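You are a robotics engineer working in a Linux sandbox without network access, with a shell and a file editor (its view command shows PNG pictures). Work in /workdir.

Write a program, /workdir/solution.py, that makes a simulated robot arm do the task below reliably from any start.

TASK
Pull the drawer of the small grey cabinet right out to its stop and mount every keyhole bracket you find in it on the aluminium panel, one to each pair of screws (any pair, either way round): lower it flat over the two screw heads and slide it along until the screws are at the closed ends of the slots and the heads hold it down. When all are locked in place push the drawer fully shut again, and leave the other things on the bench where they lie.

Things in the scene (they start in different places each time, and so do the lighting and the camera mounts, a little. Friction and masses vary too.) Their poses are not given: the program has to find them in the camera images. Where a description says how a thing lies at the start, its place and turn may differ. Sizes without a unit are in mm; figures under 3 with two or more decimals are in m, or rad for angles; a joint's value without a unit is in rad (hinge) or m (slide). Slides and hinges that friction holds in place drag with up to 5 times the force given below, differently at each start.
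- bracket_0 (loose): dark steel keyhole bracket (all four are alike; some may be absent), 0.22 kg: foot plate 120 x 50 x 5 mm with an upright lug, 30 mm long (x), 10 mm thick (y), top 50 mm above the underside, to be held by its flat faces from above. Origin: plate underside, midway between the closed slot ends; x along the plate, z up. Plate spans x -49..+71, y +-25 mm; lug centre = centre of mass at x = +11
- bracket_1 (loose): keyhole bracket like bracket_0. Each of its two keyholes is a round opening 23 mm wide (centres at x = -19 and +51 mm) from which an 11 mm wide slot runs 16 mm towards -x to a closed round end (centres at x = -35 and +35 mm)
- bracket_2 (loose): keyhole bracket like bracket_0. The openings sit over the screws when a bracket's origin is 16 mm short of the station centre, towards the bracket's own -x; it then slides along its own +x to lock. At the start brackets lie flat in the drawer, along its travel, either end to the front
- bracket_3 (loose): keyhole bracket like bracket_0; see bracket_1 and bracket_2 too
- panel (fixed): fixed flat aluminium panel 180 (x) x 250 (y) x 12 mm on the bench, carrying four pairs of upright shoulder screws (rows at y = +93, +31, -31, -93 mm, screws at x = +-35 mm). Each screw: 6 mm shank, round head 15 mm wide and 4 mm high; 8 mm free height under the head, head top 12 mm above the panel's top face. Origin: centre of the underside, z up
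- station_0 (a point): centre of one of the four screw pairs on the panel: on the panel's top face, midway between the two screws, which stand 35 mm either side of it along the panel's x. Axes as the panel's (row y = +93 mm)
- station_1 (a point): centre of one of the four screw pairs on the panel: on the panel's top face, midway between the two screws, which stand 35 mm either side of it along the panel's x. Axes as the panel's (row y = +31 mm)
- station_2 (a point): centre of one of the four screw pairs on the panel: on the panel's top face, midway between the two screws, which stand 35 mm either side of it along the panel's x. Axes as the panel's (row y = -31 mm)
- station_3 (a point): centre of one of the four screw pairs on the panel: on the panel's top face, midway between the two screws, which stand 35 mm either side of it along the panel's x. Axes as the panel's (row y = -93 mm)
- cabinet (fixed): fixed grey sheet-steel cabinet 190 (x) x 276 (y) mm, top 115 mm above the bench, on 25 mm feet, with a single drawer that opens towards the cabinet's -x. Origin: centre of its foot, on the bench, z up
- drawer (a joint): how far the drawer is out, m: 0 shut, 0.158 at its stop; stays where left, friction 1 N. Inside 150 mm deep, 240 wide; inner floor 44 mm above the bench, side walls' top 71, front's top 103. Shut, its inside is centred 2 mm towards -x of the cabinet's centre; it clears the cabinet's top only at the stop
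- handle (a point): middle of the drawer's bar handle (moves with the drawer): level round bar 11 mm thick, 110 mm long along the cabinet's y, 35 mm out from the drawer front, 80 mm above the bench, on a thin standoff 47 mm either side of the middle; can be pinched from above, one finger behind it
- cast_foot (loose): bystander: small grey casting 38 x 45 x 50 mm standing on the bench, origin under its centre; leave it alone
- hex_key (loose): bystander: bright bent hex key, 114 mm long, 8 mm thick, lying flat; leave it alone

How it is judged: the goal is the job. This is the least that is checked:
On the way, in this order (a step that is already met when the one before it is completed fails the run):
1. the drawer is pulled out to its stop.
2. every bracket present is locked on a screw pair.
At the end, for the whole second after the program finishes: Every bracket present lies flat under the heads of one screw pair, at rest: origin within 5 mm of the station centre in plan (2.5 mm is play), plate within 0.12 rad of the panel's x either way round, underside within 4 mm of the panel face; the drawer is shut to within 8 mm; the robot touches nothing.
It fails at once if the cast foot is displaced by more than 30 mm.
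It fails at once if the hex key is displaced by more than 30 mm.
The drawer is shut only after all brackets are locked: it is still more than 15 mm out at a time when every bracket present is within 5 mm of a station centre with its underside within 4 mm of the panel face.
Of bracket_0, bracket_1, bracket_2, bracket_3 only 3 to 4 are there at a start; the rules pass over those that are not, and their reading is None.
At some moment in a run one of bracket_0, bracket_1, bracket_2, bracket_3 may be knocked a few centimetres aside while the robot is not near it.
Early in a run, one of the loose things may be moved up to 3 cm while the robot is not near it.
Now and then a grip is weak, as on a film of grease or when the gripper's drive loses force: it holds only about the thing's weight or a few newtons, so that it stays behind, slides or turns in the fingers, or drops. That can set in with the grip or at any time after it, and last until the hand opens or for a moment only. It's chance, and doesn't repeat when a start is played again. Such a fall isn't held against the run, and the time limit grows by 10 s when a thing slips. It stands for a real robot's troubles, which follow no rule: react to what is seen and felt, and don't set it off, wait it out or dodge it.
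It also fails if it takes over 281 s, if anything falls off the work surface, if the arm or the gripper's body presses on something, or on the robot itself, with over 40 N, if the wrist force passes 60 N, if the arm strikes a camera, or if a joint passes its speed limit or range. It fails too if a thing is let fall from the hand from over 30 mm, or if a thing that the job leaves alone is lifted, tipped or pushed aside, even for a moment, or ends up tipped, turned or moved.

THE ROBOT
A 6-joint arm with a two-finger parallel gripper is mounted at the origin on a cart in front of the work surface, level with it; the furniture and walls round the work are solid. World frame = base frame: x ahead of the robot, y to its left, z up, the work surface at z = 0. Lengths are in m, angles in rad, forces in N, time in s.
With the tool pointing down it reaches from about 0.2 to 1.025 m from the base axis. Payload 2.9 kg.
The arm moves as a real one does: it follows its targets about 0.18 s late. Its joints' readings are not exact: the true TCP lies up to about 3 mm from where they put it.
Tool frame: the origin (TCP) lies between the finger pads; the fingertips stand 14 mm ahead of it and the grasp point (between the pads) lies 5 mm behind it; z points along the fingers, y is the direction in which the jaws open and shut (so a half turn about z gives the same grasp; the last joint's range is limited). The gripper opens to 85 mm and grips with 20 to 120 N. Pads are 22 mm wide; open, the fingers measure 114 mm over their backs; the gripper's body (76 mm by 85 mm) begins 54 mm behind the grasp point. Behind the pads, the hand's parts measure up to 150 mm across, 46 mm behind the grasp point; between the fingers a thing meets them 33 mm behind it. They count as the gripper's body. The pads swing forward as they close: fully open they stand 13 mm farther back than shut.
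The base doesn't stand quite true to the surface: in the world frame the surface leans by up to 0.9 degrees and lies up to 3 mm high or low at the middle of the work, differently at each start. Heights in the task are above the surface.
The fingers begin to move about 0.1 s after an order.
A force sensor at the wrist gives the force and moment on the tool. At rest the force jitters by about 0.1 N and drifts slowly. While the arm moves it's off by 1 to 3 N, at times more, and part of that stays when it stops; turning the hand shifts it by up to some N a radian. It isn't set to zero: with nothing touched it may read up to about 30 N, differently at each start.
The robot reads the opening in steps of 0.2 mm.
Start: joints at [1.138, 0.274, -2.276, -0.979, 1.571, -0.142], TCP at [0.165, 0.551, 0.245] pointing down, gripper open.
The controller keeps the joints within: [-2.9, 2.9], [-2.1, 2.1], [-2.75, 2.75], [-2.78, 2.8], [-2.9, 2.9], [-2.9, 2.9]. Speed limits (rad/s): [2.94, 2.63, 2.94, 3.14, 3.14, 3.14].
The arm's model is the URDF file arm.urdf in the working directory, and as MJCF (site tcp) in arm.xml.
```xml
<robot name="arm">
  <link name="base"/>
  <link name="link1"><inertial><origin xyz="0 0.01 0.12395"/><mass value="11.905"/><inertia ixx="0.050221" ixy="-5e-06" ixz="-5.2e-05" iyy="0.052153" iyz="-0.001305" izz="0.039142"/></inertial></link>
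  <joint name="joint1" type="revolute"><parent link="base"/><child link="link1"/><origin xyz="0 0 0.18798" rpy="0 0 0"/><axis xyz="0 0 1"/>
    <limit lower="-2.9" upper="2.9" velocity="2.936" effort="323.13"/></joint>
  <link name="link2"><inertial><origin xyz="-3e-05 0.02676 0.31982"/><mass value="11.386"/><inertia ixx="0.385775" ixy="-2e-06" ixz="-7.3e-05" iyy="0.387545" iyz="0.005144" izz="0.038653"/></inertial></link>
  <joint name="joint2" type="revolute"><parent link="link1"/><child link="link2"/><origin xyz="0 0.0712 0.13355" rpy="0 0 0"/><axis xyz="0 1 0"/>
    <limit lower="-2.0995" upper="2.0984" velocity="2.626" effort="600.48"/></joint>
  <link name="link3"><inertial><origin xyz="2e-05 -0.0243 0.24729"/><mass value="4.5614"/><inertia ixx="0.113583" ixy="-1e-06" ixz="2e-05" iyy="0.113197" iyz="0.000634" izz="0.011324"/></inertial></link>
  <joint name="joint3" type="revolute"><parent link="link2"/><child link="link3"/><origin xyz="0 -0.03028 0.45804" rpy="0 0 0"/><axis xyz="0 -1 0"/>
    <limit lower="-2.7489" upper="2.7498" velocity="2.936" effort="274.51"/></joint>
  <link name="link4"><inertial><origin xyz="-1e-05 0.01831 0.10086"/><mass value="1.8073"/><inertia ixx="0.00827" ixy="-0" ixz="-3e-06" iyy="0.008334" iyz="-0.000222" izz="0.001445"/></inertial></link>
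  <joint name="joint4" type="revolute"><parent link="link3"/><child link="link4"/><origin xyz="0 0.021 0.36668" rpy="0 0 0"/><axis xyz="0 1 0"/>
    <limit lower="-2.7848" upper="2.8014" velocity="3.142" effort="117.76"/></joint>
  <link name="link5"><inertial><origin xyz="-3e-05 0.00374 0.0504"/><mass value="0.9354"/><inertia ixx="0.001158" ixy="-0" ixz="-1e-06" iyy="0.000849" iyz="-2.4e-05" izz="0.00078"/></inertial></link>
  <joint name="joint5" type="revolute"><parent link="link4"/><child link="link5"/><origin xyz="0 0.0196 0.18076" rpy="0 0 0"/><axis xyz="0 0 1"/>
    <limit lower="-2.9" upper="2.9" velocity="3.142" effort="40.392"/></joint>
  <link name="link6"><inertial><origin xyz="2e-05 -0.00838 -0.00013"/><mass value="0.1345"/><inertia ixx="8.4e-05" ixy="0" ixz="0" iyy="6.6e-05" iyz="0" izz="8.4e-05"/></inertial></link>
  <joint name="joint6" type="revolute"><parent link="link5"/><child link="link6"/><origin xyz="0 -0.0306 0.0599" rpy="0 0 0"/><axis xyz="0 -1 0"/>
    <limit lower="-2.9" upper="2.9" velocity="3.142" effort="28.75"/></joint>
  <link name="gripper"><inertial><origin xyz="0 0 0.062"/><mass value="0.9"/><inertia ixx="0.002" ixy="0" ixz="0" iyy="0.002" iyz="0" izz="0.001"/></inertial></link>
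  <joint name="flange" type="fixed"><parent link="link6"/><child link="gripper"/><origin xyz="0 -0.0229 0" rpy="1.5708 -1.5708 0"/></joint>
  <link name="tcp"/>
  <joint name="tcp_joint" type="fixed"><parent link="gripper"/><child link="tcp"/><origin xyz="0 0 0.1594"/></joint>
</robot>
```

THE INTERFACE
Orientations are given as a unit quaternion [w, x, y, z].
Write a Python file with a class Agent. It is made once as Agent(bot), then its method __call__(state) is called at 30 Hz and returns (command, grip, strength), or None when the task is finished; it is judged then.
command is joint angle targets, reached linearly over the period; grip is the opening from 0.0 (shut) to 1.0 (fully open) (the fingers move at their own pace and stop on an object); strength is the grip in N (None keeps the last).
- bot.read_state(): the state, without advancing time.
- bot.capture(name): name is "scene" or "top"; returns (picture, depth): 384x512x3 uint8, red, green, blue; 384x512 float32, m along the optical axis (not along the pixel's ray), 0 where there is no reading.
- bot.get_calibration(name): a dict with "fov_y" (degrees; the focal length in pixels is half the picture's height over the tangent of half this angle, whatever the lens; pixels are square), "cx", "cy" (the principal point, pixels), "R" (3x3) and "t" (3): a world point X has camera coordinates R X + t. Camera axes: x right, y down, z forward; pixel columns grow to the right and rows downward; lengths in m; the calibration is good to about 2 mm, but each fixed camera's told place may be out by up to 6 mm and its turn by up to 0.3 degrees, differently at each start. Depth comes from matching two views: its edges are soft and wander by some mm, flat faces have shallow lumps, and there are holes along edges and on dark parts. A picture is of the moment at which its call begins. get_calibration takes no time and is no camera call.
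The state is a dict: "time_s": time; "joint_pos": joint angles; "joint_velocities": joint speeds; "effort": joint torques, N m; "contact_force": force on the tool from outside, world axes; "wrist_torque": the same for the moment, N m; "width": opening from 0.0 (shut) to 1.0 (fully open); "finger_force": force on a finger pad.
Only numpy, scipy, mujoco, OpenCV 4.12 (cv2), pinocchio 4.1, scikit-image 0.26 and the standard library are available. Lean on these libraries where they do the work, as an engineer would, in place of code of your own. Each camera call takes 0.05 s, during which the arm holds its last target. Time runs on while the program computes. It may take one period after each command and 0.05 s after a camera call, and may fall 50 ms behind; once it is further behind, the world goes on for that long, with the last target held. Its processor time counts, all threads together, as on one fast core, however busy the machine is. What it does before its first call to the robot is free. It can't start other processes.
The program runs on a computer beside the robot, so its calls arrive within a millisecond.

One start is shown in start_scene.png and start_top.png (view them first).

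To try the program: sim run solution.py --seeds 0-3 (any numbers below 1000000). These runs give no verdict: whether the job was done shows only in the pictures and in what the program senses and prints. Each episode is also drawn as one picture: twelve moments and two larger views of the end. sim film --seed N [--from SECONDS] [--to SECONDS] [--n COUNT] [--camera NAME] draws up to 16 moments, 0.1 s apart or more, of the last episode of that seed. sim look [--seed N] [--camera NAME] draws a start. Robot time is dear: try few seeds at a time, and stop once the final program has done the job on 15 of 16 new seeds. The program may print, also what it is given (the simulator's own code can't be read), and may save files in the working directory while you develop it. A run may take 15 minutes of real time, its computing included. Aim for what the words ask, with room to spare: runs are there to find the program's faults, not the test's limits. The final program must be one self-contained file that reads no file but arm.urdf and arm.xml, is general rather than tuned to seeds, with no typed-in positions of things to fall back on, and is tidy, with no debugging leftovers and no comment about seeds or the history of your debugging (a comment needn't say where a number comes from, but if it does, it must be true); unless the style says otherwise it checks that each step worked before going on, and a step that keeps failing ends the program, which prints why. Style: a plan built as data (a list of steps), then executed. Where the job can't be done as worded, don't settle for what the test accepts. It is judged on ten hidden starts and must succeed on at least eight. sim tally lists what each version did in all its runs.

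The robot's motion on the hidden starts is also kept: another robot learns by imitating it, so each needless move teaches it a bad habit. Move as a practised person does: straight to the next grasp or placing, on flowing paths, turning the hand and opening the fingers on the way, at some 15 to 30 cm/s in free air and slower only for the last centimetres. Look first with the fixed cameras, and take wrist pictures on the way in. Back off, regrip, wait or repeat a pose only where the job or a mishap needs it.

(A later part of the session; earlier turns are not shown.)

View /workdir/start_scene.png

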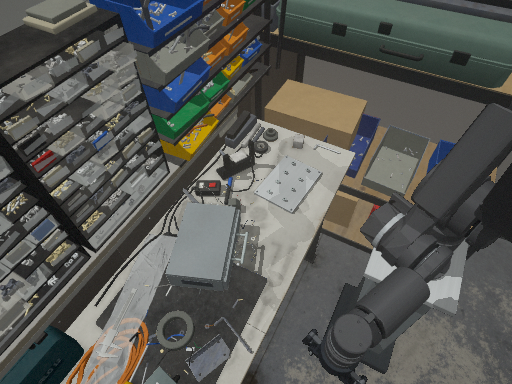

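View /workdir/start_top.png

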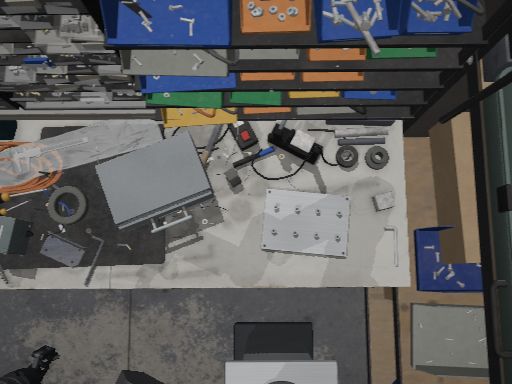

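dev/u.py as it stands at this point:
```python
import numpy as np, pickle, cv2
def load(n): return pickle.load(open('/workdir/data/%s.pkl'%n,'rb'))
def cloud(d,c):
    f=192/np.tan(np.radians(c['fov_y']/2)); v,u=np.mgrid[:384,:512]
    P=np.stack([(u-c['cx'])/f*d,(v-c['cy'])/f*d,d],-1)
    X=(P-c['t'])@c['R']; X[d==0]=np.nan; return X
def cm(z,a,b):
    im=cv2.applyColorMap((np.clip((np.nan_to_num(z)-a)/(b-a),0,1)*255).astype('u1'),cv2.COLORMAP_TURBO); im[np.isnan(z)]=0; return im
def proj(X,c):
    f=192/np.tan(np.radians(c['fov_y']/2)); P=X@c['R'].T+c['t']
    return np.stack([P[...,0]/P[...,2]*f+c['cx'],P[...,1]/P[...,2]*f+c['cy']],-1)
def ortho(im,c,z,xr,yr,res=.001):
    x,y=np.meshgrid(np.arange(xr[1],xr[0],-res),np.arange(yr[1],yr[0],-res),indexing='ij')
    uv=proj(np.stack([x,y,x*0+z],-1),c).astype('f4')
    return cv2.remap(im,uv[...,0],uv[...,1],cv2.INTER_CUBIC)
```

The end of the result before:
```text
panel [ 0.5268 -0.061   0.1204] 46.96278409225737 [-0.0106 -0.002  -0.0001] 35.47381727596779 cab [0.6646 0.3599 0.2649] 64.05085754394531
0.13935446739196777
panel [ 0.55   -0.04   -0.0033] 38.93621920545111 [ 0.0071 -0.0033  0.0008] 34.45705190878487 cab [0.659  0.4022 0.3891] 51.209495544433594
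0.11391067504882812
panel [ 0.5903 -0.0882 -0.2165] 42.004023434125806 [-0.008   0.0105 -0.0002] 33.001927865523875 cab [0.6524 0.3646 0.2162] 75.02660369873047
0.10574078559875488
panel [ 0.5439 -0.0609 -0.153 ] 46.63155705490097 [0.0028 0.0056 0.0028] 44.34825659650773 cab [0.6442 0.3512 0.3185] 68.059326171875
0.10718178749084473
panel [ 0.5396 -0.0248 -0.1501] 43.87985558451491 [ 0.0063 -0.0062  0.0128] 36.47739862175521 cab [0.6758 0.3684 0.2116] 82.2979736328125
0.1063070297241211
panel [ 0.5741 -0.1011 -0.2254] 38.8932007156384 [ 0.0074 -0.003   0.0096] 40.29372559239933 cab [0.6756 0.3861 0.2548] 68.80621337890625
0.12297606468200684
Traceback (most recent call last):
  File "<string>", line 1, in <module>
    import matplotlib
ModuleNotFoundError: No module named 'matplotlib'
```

```bash
cd /workdir; sim run dev/e1.py --seeds 3; cp data/exp.pkl data/e3.pkl; ls pics
cat > dev/l.py <<'E'
from u import *
import sys
np.set_printoptions(precision=2,suppress=True,linewidth=220)
d=load(sys.argv[1]); k=int(sys.argv[2]); fr=d[sys.argv[3]]; a=fr[2]; R=np.array([[np.cos(a),-np.sin(a),0],[np.sin(a),np.cos(a),0],[0,0,1]]); o=np.r_[fr[:2],0]; r0=None
f=lambda v,p:' '.join('%6.*f'%(p,x) for x in v)
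for i,(t,r) in enumerate(d['log']):
    if t in sys.argv[4:]:
        if r0 is None: r0=r
        if i%k==0: print(t[:5],'%.2f'%r[0],f((r[1:4]-o)@R*1e3,1),'|',f((r[5:8]-o)@R*1e3,1),'|',f((r-r0)[9:12]@R,1),'|',f((r-r0)[12:15]@R,2),'| %.1f %.1f %.0f'%(r[15]*85,r[16],r[17]*85))
E
python3 dev/l.py e3 2 cab reach close pull release
cat > dev/z.py <<'E'
from u import *
import sys
d=load(sys.argv[1]); r=[np.hstack([d['pics'][k]['top'][0][150:320,100:370],d['pics'][k]['scene'][0][140:310,180:350]]) for k in sys.argv[2:]]
cv2.imwrite('/workdir/pics/a.png',cv2.resize(np.vstack(r)[...,::-1],None,fx=4,fy=4,interpolation=cv2.INTER_CUBIC))
E
python3 dev/z.py e3 open away
```

View /workdir/pics/a.png

```text
seed 3: stopped at 5.28 s: the program stopped with an error, or used up its computing time (5.28 s, 0.12 s of it while the program computed)
  peaks (forces smoothed over 0.04 s; joint_speed as a share of its limit): {'wrist_N': 8.35, 'joint_speed': 0.28}
  printed:
    Traceback (most recent call last):
      File "/workdir/dev/e1.py", line 124, in __call__
        try: next(s.g)
             ~~~~^^^^^
      File "/workdir/dev/e1.py", line 179, in run
        yield from s.open_drawer()
      File "/workdir/dev/e1.py", line 175, in open_drawer
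        yield from s.move([([*(h-u*.145),.082,yaw],.12,0),([*(h-u*.17),.082,yaw],.012,0)],lambda:(s.F-F0)@u>12)
      File "/workdir/dev/e1.py", line 160, in move
        if stop and stop():
                    ~~~~^^
      File "/workdir/dev/e1.py", line 175, in <lambda>
        yield from s.move([([*(h-u*.145),.082,yaw],.12,0),([*(h-u*.17),.082,yaw],.012,0)],lambda:(s.F-F0)@u>12)
                                                                                                 ~~~~~~~~^~
    ValueError: matmul: Input operand 1 has a mismatch in its core dimension 0, with gufunc signature (n?,k),(k,m?)->(n?,m?) (size 2 is different from 3)
    panel [ 0.54395052 -0.06090079 -0.15282053] 46.63310514380915 [0.00286804 0.00557487 0.00280633] 44.12820678176794 cab [0.64429032 0.35116167 0.31846923] 68.01872253417969
    [0.17135733 0.55175448 0.25302212 1.28017588]
    [ 0.40558532  0.76114906 -2.27998402 -1.49605868  1.56502296 -1.48375817]
seed 3 drawn, picture: /workdir/pics/film_7_3.png
1 run
a.png
b.png
film_7_3.png
cp: cannot stat 'data/exp.pkl': No such file or directory
Traceback (most recent call last):
  File "/workdir/dev/l.py", line 4, in <module>
    d=load(sys.argv[1]); k=int(sys.argv[2]); fr=d[sys.argv[3]]; a=fr[2]; R=np.array([[np.cos(a),-np.sin(a),0],[np.sin(a),np.cos(a),0],[0,0,1]]); o=np.r_[fr[:2],0]; r0=None
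  File "/workdir/dev/u.py", line 2, in load
    def load(n): return pickle.load(open('/workdir/data/%s.pkl'%n,'rb'))
                                    ~~~~^^^^^^^^^^^^^^^^^^^^^^^^^^^^^^^
FileNotFoundError: [Errno 2] No such file or directory: '/workdir/data/e3.pkl'
Traceback (most recent call last):
  File "/workdir/dev/z.py", line 3, in <module>
    d=load(sys.argv[1]); r=[np.hstack([d['pics'][k]['top'][0][150:320,100:370],d['pics'][k]['scene'][0][140:310,180:350]]) for k in sys.argv[2:]]
  File "/workdir/dev/u.py", line 2, in load
    def load(n): return pickle.load(open('/workdir/data/%s.pkl'%n,'rb'))
                                    ~~~~^^^^^^^^^^^^^^^^^^^^^^^^^^^^^^^
FileNotFoundError: [Errno 2] No such file or directory: '/workdir/data/e3.pkl'
```

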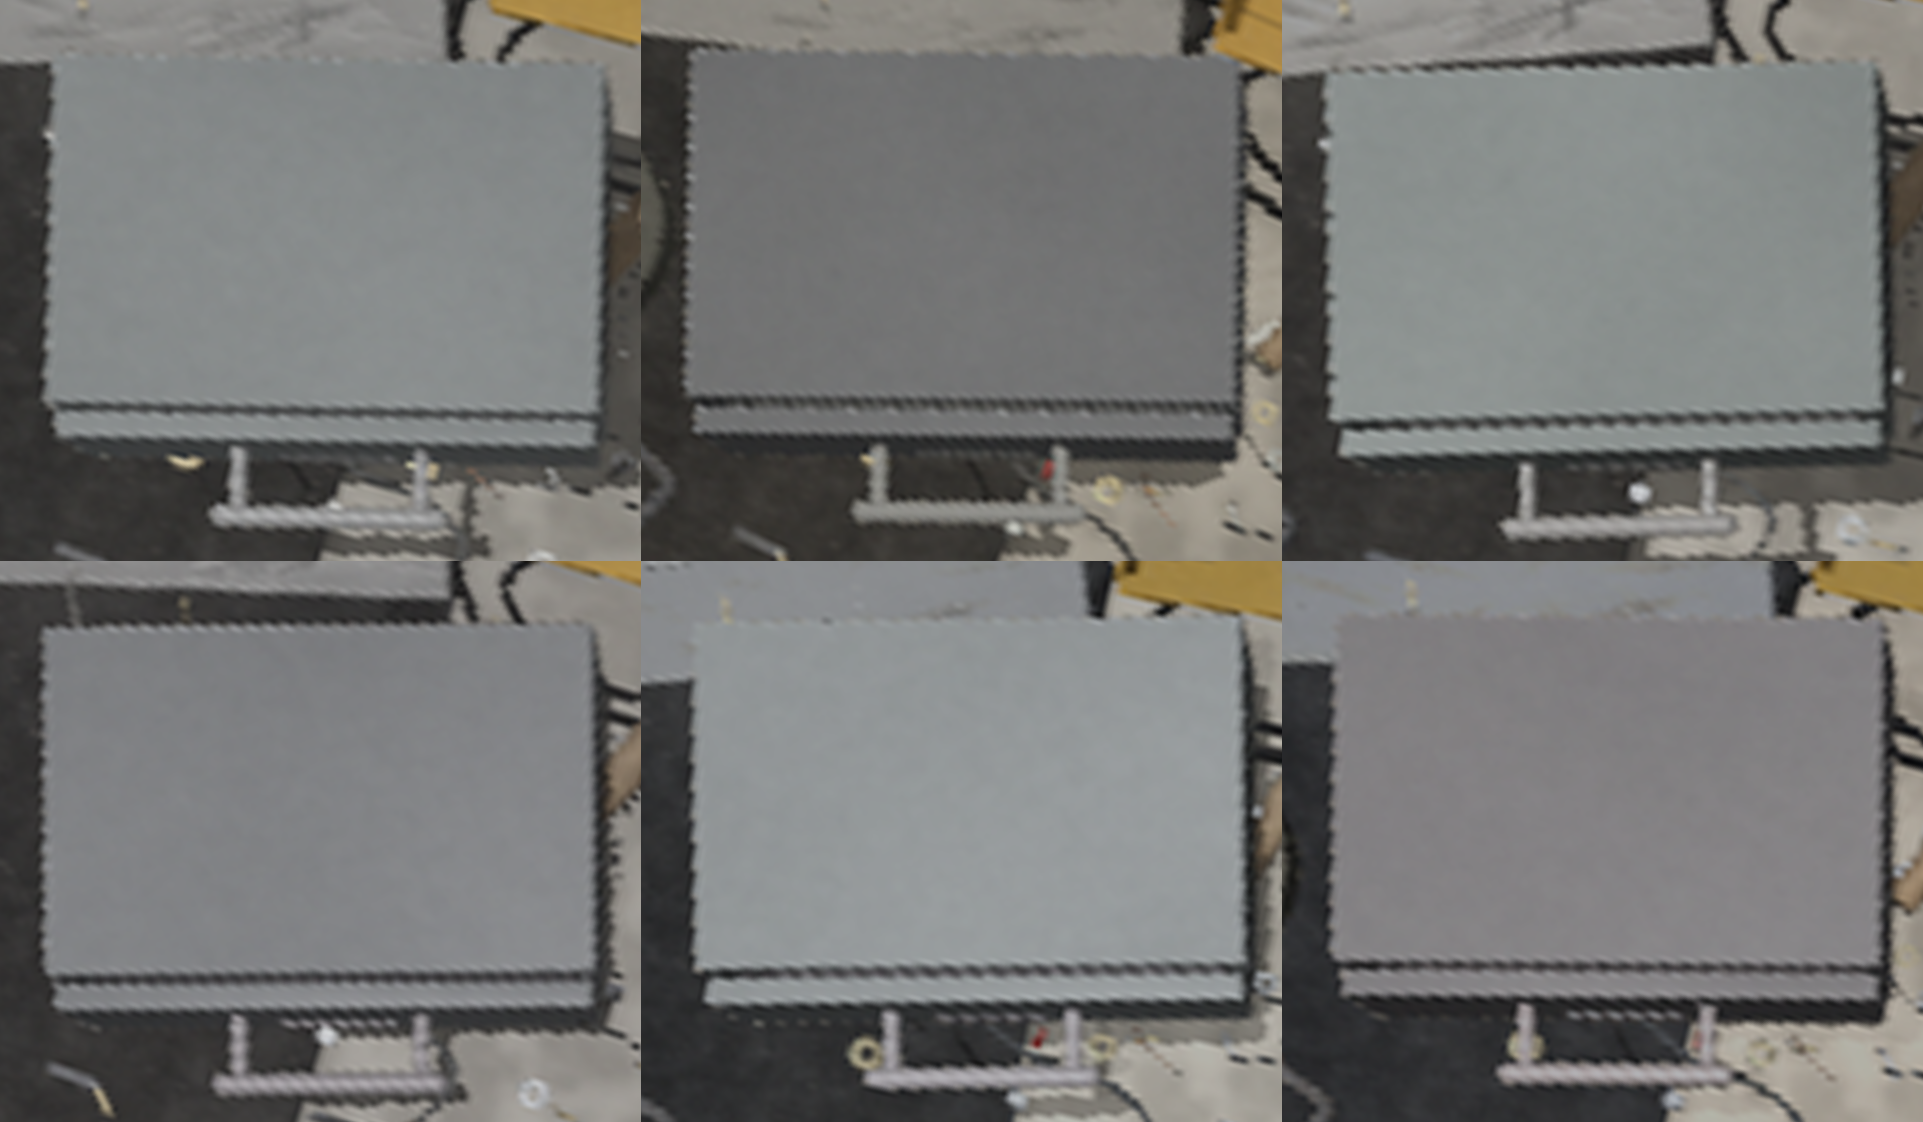

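```bash
cd /workdir; sed -i 's/(s.F-F0)@u>12/(s.F-F0)[:2]@u>12/' dev/p2.py; cat dev/p1.py dev/p2.py > dev/e1.py; sim run dev/e1.py --seeds 3; cp data/exp.pkl data/e3.pkl; python3 dev/l.py e3 2 cab reach close pull release; python3 dev/z.py e3 open away
```

View /workdir/pics/a.png

View /workdir/pics/film_8_3.png

```text
seed 3: ran (13.82 s, 0.12 s of it while the program computed)
  peaks (forces smoothed over 0.04 s; joint_speed as a share of its limit): {'wrist_N': 39.6, 'joint_speed': 0.37}
  printed:
    panel [ 0.54395052 -0.06090079 -0.15282053] 46.63310514380915 [0.00286804 0.00557487 0.00280633] 44.12820678176794 cab [0.64429032 0.35116167 0.31846923] 68.01872253417969
    [0.17135733 0.55175448 0.25302212 1.28017588]
    [ 0.40558532  0.76114906 -2.27998402 -1.49605868  1.56502296 -1.48375817]
    stop pull [0.37154655 0.26109264 0.08350929 1.89232642]
    travel 0.15702546412151414
    [-0.26492071  0.42866266 -2.43395028 -1.31555513  1.58225588 -3.25356053]
seed 3 drawn, picture: /workdir/pics/film_8_3.png
1 run
reach 0.33 -385.3  337.2  252.7 | -386.0  338.8  253.5 |   -0.7    0.1   -1.6 |  -0.02   0.02   0.01 | 84.9 0.0 26
reach 0.39 -382.2  333.1  251.7 | -383.4  339.7  256.3 |    0.3    0.6   -0.5 |   0.02   0.00  -0.00 | 81.7 0.0 26
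reach 0.46 -377.1  326.3  250.0 | -382.2  339.2  257.3 |   -0.4   -0.3    0.3 |   0.03   0.01   0.02 | 72.8 0.0 26
reach 0.53 -369.9  316.8  247.7 | -382.3  336.7  256.1 |   -1.0    0.3    0.6 |   0.05   0.07   0.01 | 63.5 0.0 26
reach 0.59 -360.6  304.6  244.7 | -379.8  331.3  253.7 |   -0.9    1.9   -0.1 |   0.04   0.08   0.00 | 53.9 0.0 26
reach 0.66 -349.8  290.4  241.2 | -374.3  323.2  250.9 |   -0.6    1.4    0.3 |   0.04   0.06   0.01 | 43.7 0.0 26
reach 0.72 -339.0  276.1  237.7 | -366.2  312.9  248.3 |   -0.2    2.2    0.1 |   0.03   0.06   0.00 | 33.3 0.0 26
reach 0.79 -328.2  261.8  234.2 | -356.5  300.6  245.3 |   -0.9    1.2   -1.8 |   0.02   0.04   0.01 | 26.3 0.0 26
reach 0.86 -317.4  247.5  230.7 | -346.1  287.1  242.0 |    1.2    2.3   -0.3 |   0.01   0.03   0.01 | 25.9 0.0 26
reach 0.93 -306.5  233.2  227.2 | -335.4  272.9  238.5 |   -0.4    0.4   -0.3 |  -0.00   0.03   0.00 | 25.9 0.0 26
reach 0.99 -295.7  218.9  223.7 | -324.5  258.6  234.9 |    0.4    0.8   -0.4 |   0.01   0.02   0.00 | 25.9 0.0 26
reach 1.06 -284.9  204.6  220.2 | -313.5  244.3  231.4 |    0.5    1.1   -1.8 |   0.00   0.02   0.00 | 25.9 0.0 26
reach 1.12 -274.1  190.3  216.7 | -302.5  229.9  228.0 |   -0.1    0.0   -1.6 |   0.01   0.03   0.00 | 25.9 0.0 26
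reach 1.19 -263.3  176.0  213.2 | -291.5  215.6  224.5 |   -0.1   -1.1   -1.1 |   0.01   0.02   0.00 | 25.9 0.0 26
reach 1.26 -252.5  161.7  209.7 | -280.6  201.2  220.9 |   -0.7   -1.3   -0.1 |  -0.00   0.02  -0.00 | 25.9 0.0 26
reach 1.32 -241.6  147.4  206.2 | -269.8  186.7  217.4 |    0.0   -0.4    0.6 |   0.01   0.02   0.01 | 25.9 0.0 26
reach 1.39 -230.8  133.2  202.7 | -258.8  172.3  213.9 |   -1.2    0.3    1.4 |   0.02   0.02  -0.00 | 25.9 0.0 26
reach 1.46 -220.0  118.9  199.1 | -248.4  157.7  210.0 |    1.9   -0.6    0.2 |   0.02   0.01  -0.00 | 25.9 0.0 26
reach 1.52 -209.2  104.6  195.6 | -238.8  142.8  205.6 |   -1.3   -1.1   -0.4 |   0.02   0.01   0.00 | 25.9 0.0 26
reach 1.59 -198.4   90.3  192.1 | -230.0  127.7  200.6 |   -1.6   -1.5    1.6 |   0.00   0.04   0.00 | 25.9 0.0 26
reach 1.66 -187.5   76.0  188.6 | -220.4  113.0  196.4 |   -0.8    0.8    0.3 |   0.00   0.03  -0.01 | 25.9 0.0 26
reach 1.73 -176.7   61.7  185.1 | -209.7   99.0  192.8 |    1.7   -1.3    1.7 |   0.02   0.02   0.00 | 25.9 0.0 26
reach 1.79 -165.9   47.4  181.6 | -198.5   85.0  189.6 |    0.4   -1.4    0.5 |   0.01   0.02  -0.01 | 25.9 0.0 26
reach 1.86 -156.0   34.3  178.4 | -187.6   70.9  186.2 |   -0.4   -1.5    0.4 |   0.01   0.02  -0.01 | 25.9 0.0 26
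reach 1.93 -148.2   24.0  175.9 | -176.9   56.9  182.8 |    0.4   -1.5   -0.9 |   0.00   0.00  -0.01 | 25.9 0.0 26
reach 1.99 -142.2   16.1  173.5 | -166.9   43.8  179.5 |    0.5    0.6   -0.1 |  -0.01   0.00   0.00 | 25.9 0.0 26
reach 2.06 -137.0    9.2  169.1 | -158.2   32.3  176.5 |   -1.4    0.5    0.4 |  -0.01  -0.02  -0.00 | 25.9 0.0 26
reach 2.12 -133.0    3.9  162.0 | -150.8   22.8  173.8 |   -0.3   -0.4    1.0 |  -0.01  -0.00   0.01 | 25.9 0.0 26
reach 2.19 -130.7    0.9  153.0 | -144.5   15.0  170.6 |   -0.0    0.2   -0.7 |  -0.02   0.00  -0.00 | 25.9 0.0 26
reach 2.26 -130.0    0.0  143.2 | -139.4    8.9  165.8 |    1.5   -0.6    0.1 |  -0.03  -0.00  -0.00 | 25.9 0.0 26
reach 2.33 -130.0    0.0  133.2 | -135.9    4.7  158.7 |    1.3   -0.5    0.7 |  -0.02  -0.01   0.01 | 25.9 0.0 26
reach 2.39 -130.0    0.0  123.5 | -134.2    2.3  149.7 |   -1.1    0.1    2.1 |  -0.00   0.00  -0.00 | 25.9 0.0 26
reach 2.46 -130.0    0.0  116.7 | -133.7    1.1  139.7 |   -0.7    0.1    1.4 |   0.00   0.01   0.00 | 25.9 0.0 26
reach 2.52 -130.0    0.0  113.2 | -133.6    0.7  129.9 |   -1.0   -0.1    0.1 |  -0.00   0.01  -0.00 | 25.9 0.0 26
reach 2.59 -130.0    0.0  110.5 | -134.1    0.5  121.2 |    0.6   -0.5   -2.2 |   0.01   0.01   0.01 | 25.9 0.0 26
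reach 2.66 -130.0    0.0  107.8 | -134.4    0.6  115.0 |    0.4   -0.1   -1.9 |   0.01   0.04  -0.00 | 25.9 0.0 26
reach 2.73 -130.0    0.0  105.2 | -133.4    0.6  111.5 |    0.4   -0.1   -0.5 |   0.01   0.02  -0.01 | 25.9 0.0 26
reach 2.79 -130.0    0.0  102.5 | -131.8    0.5  109.6 |    0.0   -0.5    0.1 |   0.00   0.01  -0.00 | 25.9 0.0 26
reach 2.86 -130.0    0.0   99.8 | -130.6    0.4  107.7 |    0.2   -0.3    0.2 |   0.01   0.01  -0.01 | 25.9 0.0 26
reach 2.92 -130.0    0.0   97.2 | -130.0    0.2  105.4 |   -0.2   -0.0   -0.3 |  -0.00   0.01  -0.01 | 25.9 0.0 26
reach 2.99 -130.0    0.0   94.5 | -129.9    0.1  102.6 |   -0.2   -0.0   -0.2 |   0.01   0.02  -0.00 | 25.9 0.0 26
reach 3.06 -130.0    0.0   91.8 | -130.0   -0.0   99.5 |   -0.7   -0.3   -0.1 |   0.01   0.02  -0.00 | 25.9 0.0 26
reach 3.12 -130.0    0.0   89.2 | -130.1   -0.0   96.5 |   -0.7    0.5   -0.4 |   0.00   0.02  -0.00 | 25.9 0.0 26
reach 3.19 -130.0    0.0   86.5 | -130.1   -0.1   93.6 |   -0.5    0.1   -0.5 |   0.01   0.01   0.00 | 25.9 0.0 26
reach 3.26 -130.0    0.0   83.8 | -130.0   -0.0   90.8 |    0.2   -0.2   -0.1 |   0.01   0.02   0.00 | 25.9 0.0 26
reach 3.33 -130.0    0.0   82.1 | -130.0   -0.1   88.0 |   -0.2   -0.4    0.3 |   0.01   0.02   0.00 | 25.9 0.0 26
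reach 3.39 -130.0    0.0   82.0 | -130.1   -0.1   85.4 |   -0.7   -0.4   -0.4 |   0.01   0.01  -0.01 | 25.9 0.0 26
reach 3.46 -130.0    0.0   82.0 | -130.3   -0.0   83.2 |   -0.4    0.2   -0.4 |   0.01   0.03   0.00 | 25.9 0.0 26
reach 3.52 -130.0    0.0   82.0 | -130.4   -0.1   81.9 |   -0.1    0.1   -0.3 |   0.01   0.02   0.00 | 25.9 0.0 26
reach 3.59 -130.0    0.0   82.0 | -130.3   -0.1   81.7 |   -0.1    0.1   -0.0 |   0.00   0.02  -0.00 | 25.9 0.0 26
reach 3.66 -130.0    0.0   82.0 | -130.1   -0.1   81.9 |   -0.2   -0.0    0.0 |   0.01   0.02   0.01 | 25.9 0.0 26
reach 3.73 -130.0    0.0   82.0 | -130.0   -0.0   82.0 |   -0.2    0.1   -0.1 |   0.01   0.02   0.01 | 25.9 0.0 26
close 3.79 -130.0    0.0   82.0 | -130.0    0.0   82.0 |   -0.1    0.1   -0.2 |   0.01   0.01  -0.00 | 25.9 0.0 26
close 3.86 -130.0    0.0   82.0 | -130.0    0.0   82.0 |   -0.3    0.2   -0.2 |   0.01   0.02   0.01 | 25.9 0.0 24
close 3.92 -130.0    0.0   82.0 | -130.0    0.0   82.1 |   -0.2    0.2   -0.1 |   0.00   0.02   0.00 | 25.2 0.0 22
close 3.99 -130.0    0.0   82.0 | -130.0    0.0   82.1 |   -0.2    0.1   -0.3 |   0.02   0.02  -0.00 | 23.4 0.0 21
close 4.06 -130.0    0.0   82.0 | -130.0   -0.0   82.1 |   -0.3    0.1   -0.1 |   0.01   0.02   0.00 | 21.6 0.0 19
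close 4.12 -130.0    0.0   82.0 | -130.0    0.0   82.1 |   -0.3    0.1   -0.1 |   0.01   0.02   0.01 | 19.9 0.0 17
close 4.19 -130.0    0.0   82.0 | -130.0   -0.0   82.0 |   -0.2    0.2   -0.2 |   0.02   0.02   0.01 | 18.0 0.0 15
close 4.26 -130.0    0.0   82.0 | -130.0   -0.0   82.1 |   -0.2    0.2   -0.1 |   0.02   0.02   0.00 | 16.3 0.0 13
close 4.33 -130.0    0.0   82.0 | -129.9   -0.0   82.1 |   -0.3    0.1   -0.1 |   0.01   0.03   0.01 | 14.4 0.0 12
close 4.39 -130.0    0.0   82.0 | -130.0   -0.0   82.1 |   -4.1   -0.0    1.3 |  -0.01   0.68   0.01 | 12.7 1.7 10
close 4.46 -130.0    0.0   82.0 | -129.9    0.0   82.1 |   -2.6    0.1    0.9 |  -0.01   0.49   0.01 | 11.0 1.5 8
close 4.53 -130.0    0.0   82.0 | -130.0   -0.0   82.1 |   -4.1   -0.4    7.7 |  -0.09   0.67   0.02 | 10.0 26.2 6
close 4.59 -130.0    0.0   82.0 | -130.0   -0.0   82.1 |   -4.1   -0.3    7.5 |  -0.06   0.68   0.02 | 10.0 26.2 4
close 4.66 -130.0    0.0   82.0 | -130.0   -0.0   82.1 |   -4.1   -0.2    7.5 |  -0.06   0.68   0.02 | 10.0 26.2 3
close 4.72 -130.0    0.0   82.0 | -130.0   -0.0   82.1 |   -4.1   -0.2    7.4 |  -0.06   0.68   0.03 | 10.0 26.2 1
close 4.79 -130.0    0.0   82.0 | -130.0   -0.0   82.1 |   -4.1   -0.1    7.5 |  -0.05   0.68   0.03 | 10.0 26.2 0
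close 4.86 -130.0    0.0   82.0 | -129.9   -0.0   82.1 |   -4.1   -0.2    7.5 |  -0.05   0.68   0.02 | 10.0 26.2 0
close 4.92 -130.0    0.0   82.0 | -130.0   -0.0   82.1 |   -4.1   -0.1    7.4 |  -0.05   0.68   0.03 | 10.0 26.2 0
close 4.99 -130.0    0.0   82.0 | -130.0    0.0   82.1 |   -4.2   -0.1    7.5 |  -0.05   0.68   0.02 | 10.0 26.2 0
close 5.06 -130.0    0.0   82.0 | -129.9   -0.0   82.1 |   -4.1   -0.2    7.5 |  -0.05   0.68   0.01 | 10.0 26.2 0
close 5.12 -130.0    0.0   82.0 | -129.9   -0.0   82.1 |   -4.0   -0.1    7.5 |  -0.05   0.69   0.02 | 10.0 26.2 0
close 5.19 -130.0    0.0   82.0 | -129.9    0.0   82.1 |   -4.1   -0.2    7.5 |  -0.05   0.68   0.02 | 10.0 26.2 0
close 5.26 -130.0    0.0   82.0 | -130.0   -0.0   82.1 |   -4.1   -0.2    7.5 |  -0.05   0.68   0.02 | 10.0 26.2 0
pull 5.33 -131.8   -0.0   82.0 | -130.0    0.0   82.1 |   -4.1   -0.2    7.4 |  -0.04   0.68   0.02 | 10.0 26.2 0
pull 5.39 -137.1    0.0   82.0 | -129.9   -0.0   82.2 |   -5.1   -0.5   -4.0 |  -0.10   0.93   0.02 | 10.0 25.0 0
pull 5.46 -145.0    0.0   82.0 | -129.9   -0.0   82.4 |    5.4    0.5  -33.1 |   0.10  -0.80   0.03 | 9.8 24.0 0
pull 5.53 -153.0    0.0   82.0 | -132.4   -0.0   82.5 |    7.1    3.6  -41.5 |   0.64  -0.99   0.05 | 9.8 24.2 0
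pull 5.59 -161.0   -0.0   82.0 | -138.1   -0.1   82.5 |    6.5    9.5  -25.9 |   1.74  -0.95   0.08 | 9.8 25.9 0
pull 5.66 -169.0    0.0   82.0 | -145.2   -0.2   82.4 |    5.2   16.1  -12.4 |   2.90  -0.86   0.11 | 9.8 27.2 0
pull 5.72 -177.0    0.0   82.0 | -152.5   -0.2   82.4 |    4.7   21.3   -7.5 |   3.76  -0.88   0.13 | 9.8 27.6 0
pull 5.79 -185.0    0.0   82.0 | -160.2   -0.2   82.5 |    5.4   22.0  -11.7 |   3.99  -0.89   0.12 | 9.8 27.4 0
pull 5.86 -193.0   -0.0   82.0 | -168.1   -0.2   82.6 |    5.3   21.0  -17.4 |   3.79  -0.87   0.09 | 9.8 26.7 0
pull 5.92 -201.0   -0.0   82.0 | -176.2   -0.2   82.8 |    4.9   22.9  -27.9 |   3.84  -0.83   0.07 | 9.8 25.6 0
pull 5.99 -209.0    0.0   82.0 | -184.5   -0.2   82.8 |    4.8   21.5  -27.8 |   3.78  -0.80   0.02 | 9.8 25.7 0
pull 6.06 -217.0   -0.0   82.0 | -192.5   -0.2   82.8 |    4.4   19.6  -25.3 |   3.65  -0.80   0.07 | 9.8 25.9 0
pull 6.12 -225.0    0.0   82.0 | -200.3   -0.2   82.9 |    5.2   18.4  -24.8 |   3.53  -0.81   0.06 | 9.8 26.0 0
pull 6.19 -233.0    0.0   82.0 | -208.1   -0.2   83.0 |    5.3   18.3  -23.1 |   3.42  -0.83   0.06 | 9.8 26.1 0
pull 6.26 -241.0   -0.0   82.0 | -216.0   -0.2   83.0 |    5.6   20.1  -22.3 |   3.31  -0.83   0.05 | 9.8 26.2 0
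pull 6.33 -249.0    0.0   82.0 | -223.8   -0.2   83.0 |    4.7   18.2  -21.6 |   3.18  -0.81   0.06 | 9.8 26.3 0
pull 6.39 -257.0   -0.0   82.0 | -231.7   -0.2   83.1 |    5.8   17.5  -21.3 |   3.04  -0.81   0.06 | 9.8 26.4 0
pull 6.46 -265.0    0.0   82.0 | -239.6   -0.2   83.2 |    5.6   15.5  -19.3 |   2.89  -0.82   0.05 | 9.8 26.5 0
pull 6.53 -272.0   -0.0   82.0 | -247.4   -0.1   83.2 |    4.2   15.6  -18.8 |   2.72  -0.81   0.05 | 9.8 26.7 0
pull 6.59 -275.5   -0.0   82.0 | -255.2   -0.2   83.3 |    5.1   14.9  -11.9 |   2.61  -0.77   0.04 | 9.8 27.1 0
pull 6.66 -276.5   -0.0   82.0 | -262.2   -0.2   83.2 |    4.2   15.8   -1.7 |   2.61  -0.68   0.06 | 9.8 28.4 0
pull 6.72 -277.3   -0.0   82.0 | -267.2   -0.2   83.2 |    3.9   14.6    7.0 |   2.56  -0.66   0.03 | 9.8 29.3 0
pull 6.79 -278.1   -0.0   82.0 | -270.0   -0.1   83.2 |    4.0   13.4    4.8 |   2.38  -0.70   0.04 | 9.8 29.1 0
pull 6.86 -278.9   -0.0   82.0 | -271.4   -0.1   83.3 |    4.3   13.3   -1.4 |   2.30  -0.76   0.05 | 9.8 28.5 0
pull 6.92 -279.7    0.0   82.0 | -272.4   -0.1   83.3 |    4.7   13.2   -5.7 |   2.35  -0.76   0.04 | 9.8 28.0 0
pull 6.99 -280.5    0.0   82.0 | -273.4   -0.1   83.3 |    5.1   13.2   -7.9 |   2.38  -0.76   0.04 | 9.8 27.8 0
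pull 7.06 -281.3    0.0   82.0 | -274.3   -0.1   83.4 |    4.8   13.2   -7.9 |   2.38  -0.76   0.05 | 9.8 27.7 0
pull 7.12 -282.1    0.0   82.0 | -275.1   -0.1   83.4 |    4.9   13.0   -8.6 |   2.37  -0.75   0.05 | 9.8 27.7 0
pull 7.19 -282.9   -0.0   82.0 | -276.0   -0.1   83.4 |    4.7   13.0   -8.1 |   2.34  -0.75   0.04 | 9.8 27.7 0
pull 7.26 -283.7    0.0   82.0 | -276.8   -0.1   83.4 |    4.9   12.9   -8.1 |   2.32  -0.75   0.03 | 9.8 27.7 0
pull 7.33 -284.5   -0.0   82.0 | -277.6   -0.1   83.4 |    4.5   12.7   -7.8 |   2.31  -0.75   0.05 | 9.8 27.7 0
pull 7.39 -285.3   -0.0   82.0 | -278.3   -0.1   83.4 |    4.5   12.8   -7.9 |   2.29  -0.75   0.05 | 9.8 27.8 0
pull 7.46 -286.1   -0.0   82.0 | -279.2   -0.1   83.4 |    4.5   12.9   -7.5 |   2.27  -0.76   0.04 | 9.8 27.8 0
pull 7.53 -286.9   -0.0   82.0 | -279.9   -0.1   83.4 |    5.0   12.4   -7.6 |   2.25  -0.76   0.05 | 9.8 27.8 0
pull 7.59 -287.7    0.0   82.0 | -280.7   -0.1   83.4 |    4.7   12.4   -7.0 |   2.23  -0.77   0.04 | 9.8 27.8 0
pull 7.66 -288.5    0.0   82.0 | -281.5   -0.1   83.4 |    4.5   12.2   -6.8 |   2.20  -0.77   0.05 | 9.8 27.9 0
pull 7.72 -289.3   -0.0   82.0 | -282.3   -0.1   83.4 |    4.7   12.0   -6.5 |   2.18  -0.77   0.03 | 9.8 27.9 0
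pull 7.79 -290.1    0.0   82.0 | -283.1   -0.1   83.4 |    4.4   12.0   -6.3 |   2.16  -0.76   0.05 | 9.8 27.9 0
pull 7.86 -290.9   -0.0   82.0 | -283.9   -0.1   83.4 |    4.4   11.8   -6.1 |   2.14  -0.75   0.04 | 9.8 27.9 0
pull 7.92 -291.7    0.0   82.0 | -284.7   -0.1   83.4 |    4.5   11.9   -5.6 |   2.11  -0.76   0.03 | 9.8 27.9 0
pull 7.99 -292.5   -0.0   82.0 | -285.4   -0.1   83.4 |    4.4   12.0   -5.6 |   2.09  -0.76   0.04 | 9.8 28.0 0
pull 8.06 -293.3    0.0   82.0 | -286.2   -0.1   83.4 |    4.8   11.5   -5.4 |   2.07  -0.76   0.03 | 9.8 28.0 0
pull 8.12 -294.1   -0.0   82.0 | -287.0   -0.1   83.4 |    4.6   11.3   -4.9 |   2.05  -0.76   0.05 | 9.8 28.0 0
pull 8.19 -287.2   -0.1   83.5 | -287.3   -0.1   83.6 |   24.7   12.0  -22.3 |   2.19  -4.39   0.04 | 9.8 26.6 0
pull 8.26 -287.2   -0.1   83.5 | -287.3   -0.1   83.5 |   25.3   12.5  -13.9 |   2.20  -4.55   0.04 | 9.8 27.4 0
pull 8.32 -287.2   -0.1   83.5 | -287.3   -0.1   83.2 |   23.0   12.0   22.4 |   2.19  -4.38   0.03 | 9.8 31.1 0
pull 8.39 -287.2   -0.1   83.5 | -287.1   -0.1   83.1 |   -2.3    7.9   40.9 |   1.47   0.20   0.02 | 9.8 32.9 0
pull 8.46 -287.2   -0.1   83.5 | -287.1   -0.1   83.2 |    0.0    8.4   30.2 |   1.51  -0.15   0.02 | 9.8 31.8 0
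pull 8.53 -287.2   -0.1   83.5 | -287.1   -0.1   83.2 |   -1.8    8.1   28.6 |   1.46   0.21   0.01 | 9.8 31.7 0
pull 8.59 -287.2   -0.1   83.5 | -287.0   -0.1   83.2 |   -4.4    7.8   32.7 |   1.39   0.67   0.01 | 9.8 32.1 0
pull 8.66 -287.2   -0.1   83.5 | -287.0   -0.1   83.1 |   -4.6    7.9   35.0 |   1.39   0.70   0.02 | 9.8 32.4 0
pull 8.72 -287.2   -0.1   83.5 | -287.0   -0.1   83.1 |   -5.1    7.7   36.7 |   1.38   0.79   0.00 | 9.8 32.5 0
relea 8.89 -287.2   -0.1   83.5 | -287.0   -0.1   83.1 |   -5.1    7.5   37.6 |   1.31   0.80   0.01 | 9.8 32.6 26
relea 8.96 -287.2   -0.1   83.5 | -287.0   -0.1   83.1 |   -5.1    7.5   37.7 |   1.32   0.80   0.02 | 9.8 32.6 26
relea 9.03 -287.2   -0.1   83.5 | -288.0   -0.3   81.9 |    0.5   -0.3   -0.6 |  -0.03   0.03   0.00 | 18.2 0.0 26
relea 9.09 -287.2   -0.1   83.5 | -288.3   -0.5   81.5 |    0.2    0.3   -0.0 |   0.01   0.02  -0.00 | 25.7 0.0 26
relea 9.16 -287.2   -0.1   83.5 | -288.6   -1.1   81.1 |   -0.1   -0.1   -0.1 |   0.01   0.02   0.00 | 25.9 0.0 26
relea 9.22 -287.2   -0.1   83.5 | -288.6   -1.3   81.3 |   -0.2    0.2   -0.3 |   0.00   0.02   0.00 | 25.9 0.0 26
relea 9.29 -287.2   -0.1   83.5 | -288.0   -1.3   82.0 |   -0.5   -0.0    0.1 |  -0.00   0.01  -0.00 | 25.9 0.0 26
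relea 9.36 -287.2   -0.1   83.5 | -287.3   -1.1   82.7 |   -0.5    0.2   -0.0 |   0.01   0.02  -0.00 | 25.9 0.0 26
relea 9.43 -287.2   -0.1   83.5 | -286.9   -0.7   83.3 |   -0.4    0.1   -0.1 |   0.01   0.02  -0.01 | 25.9 0.0 26
```

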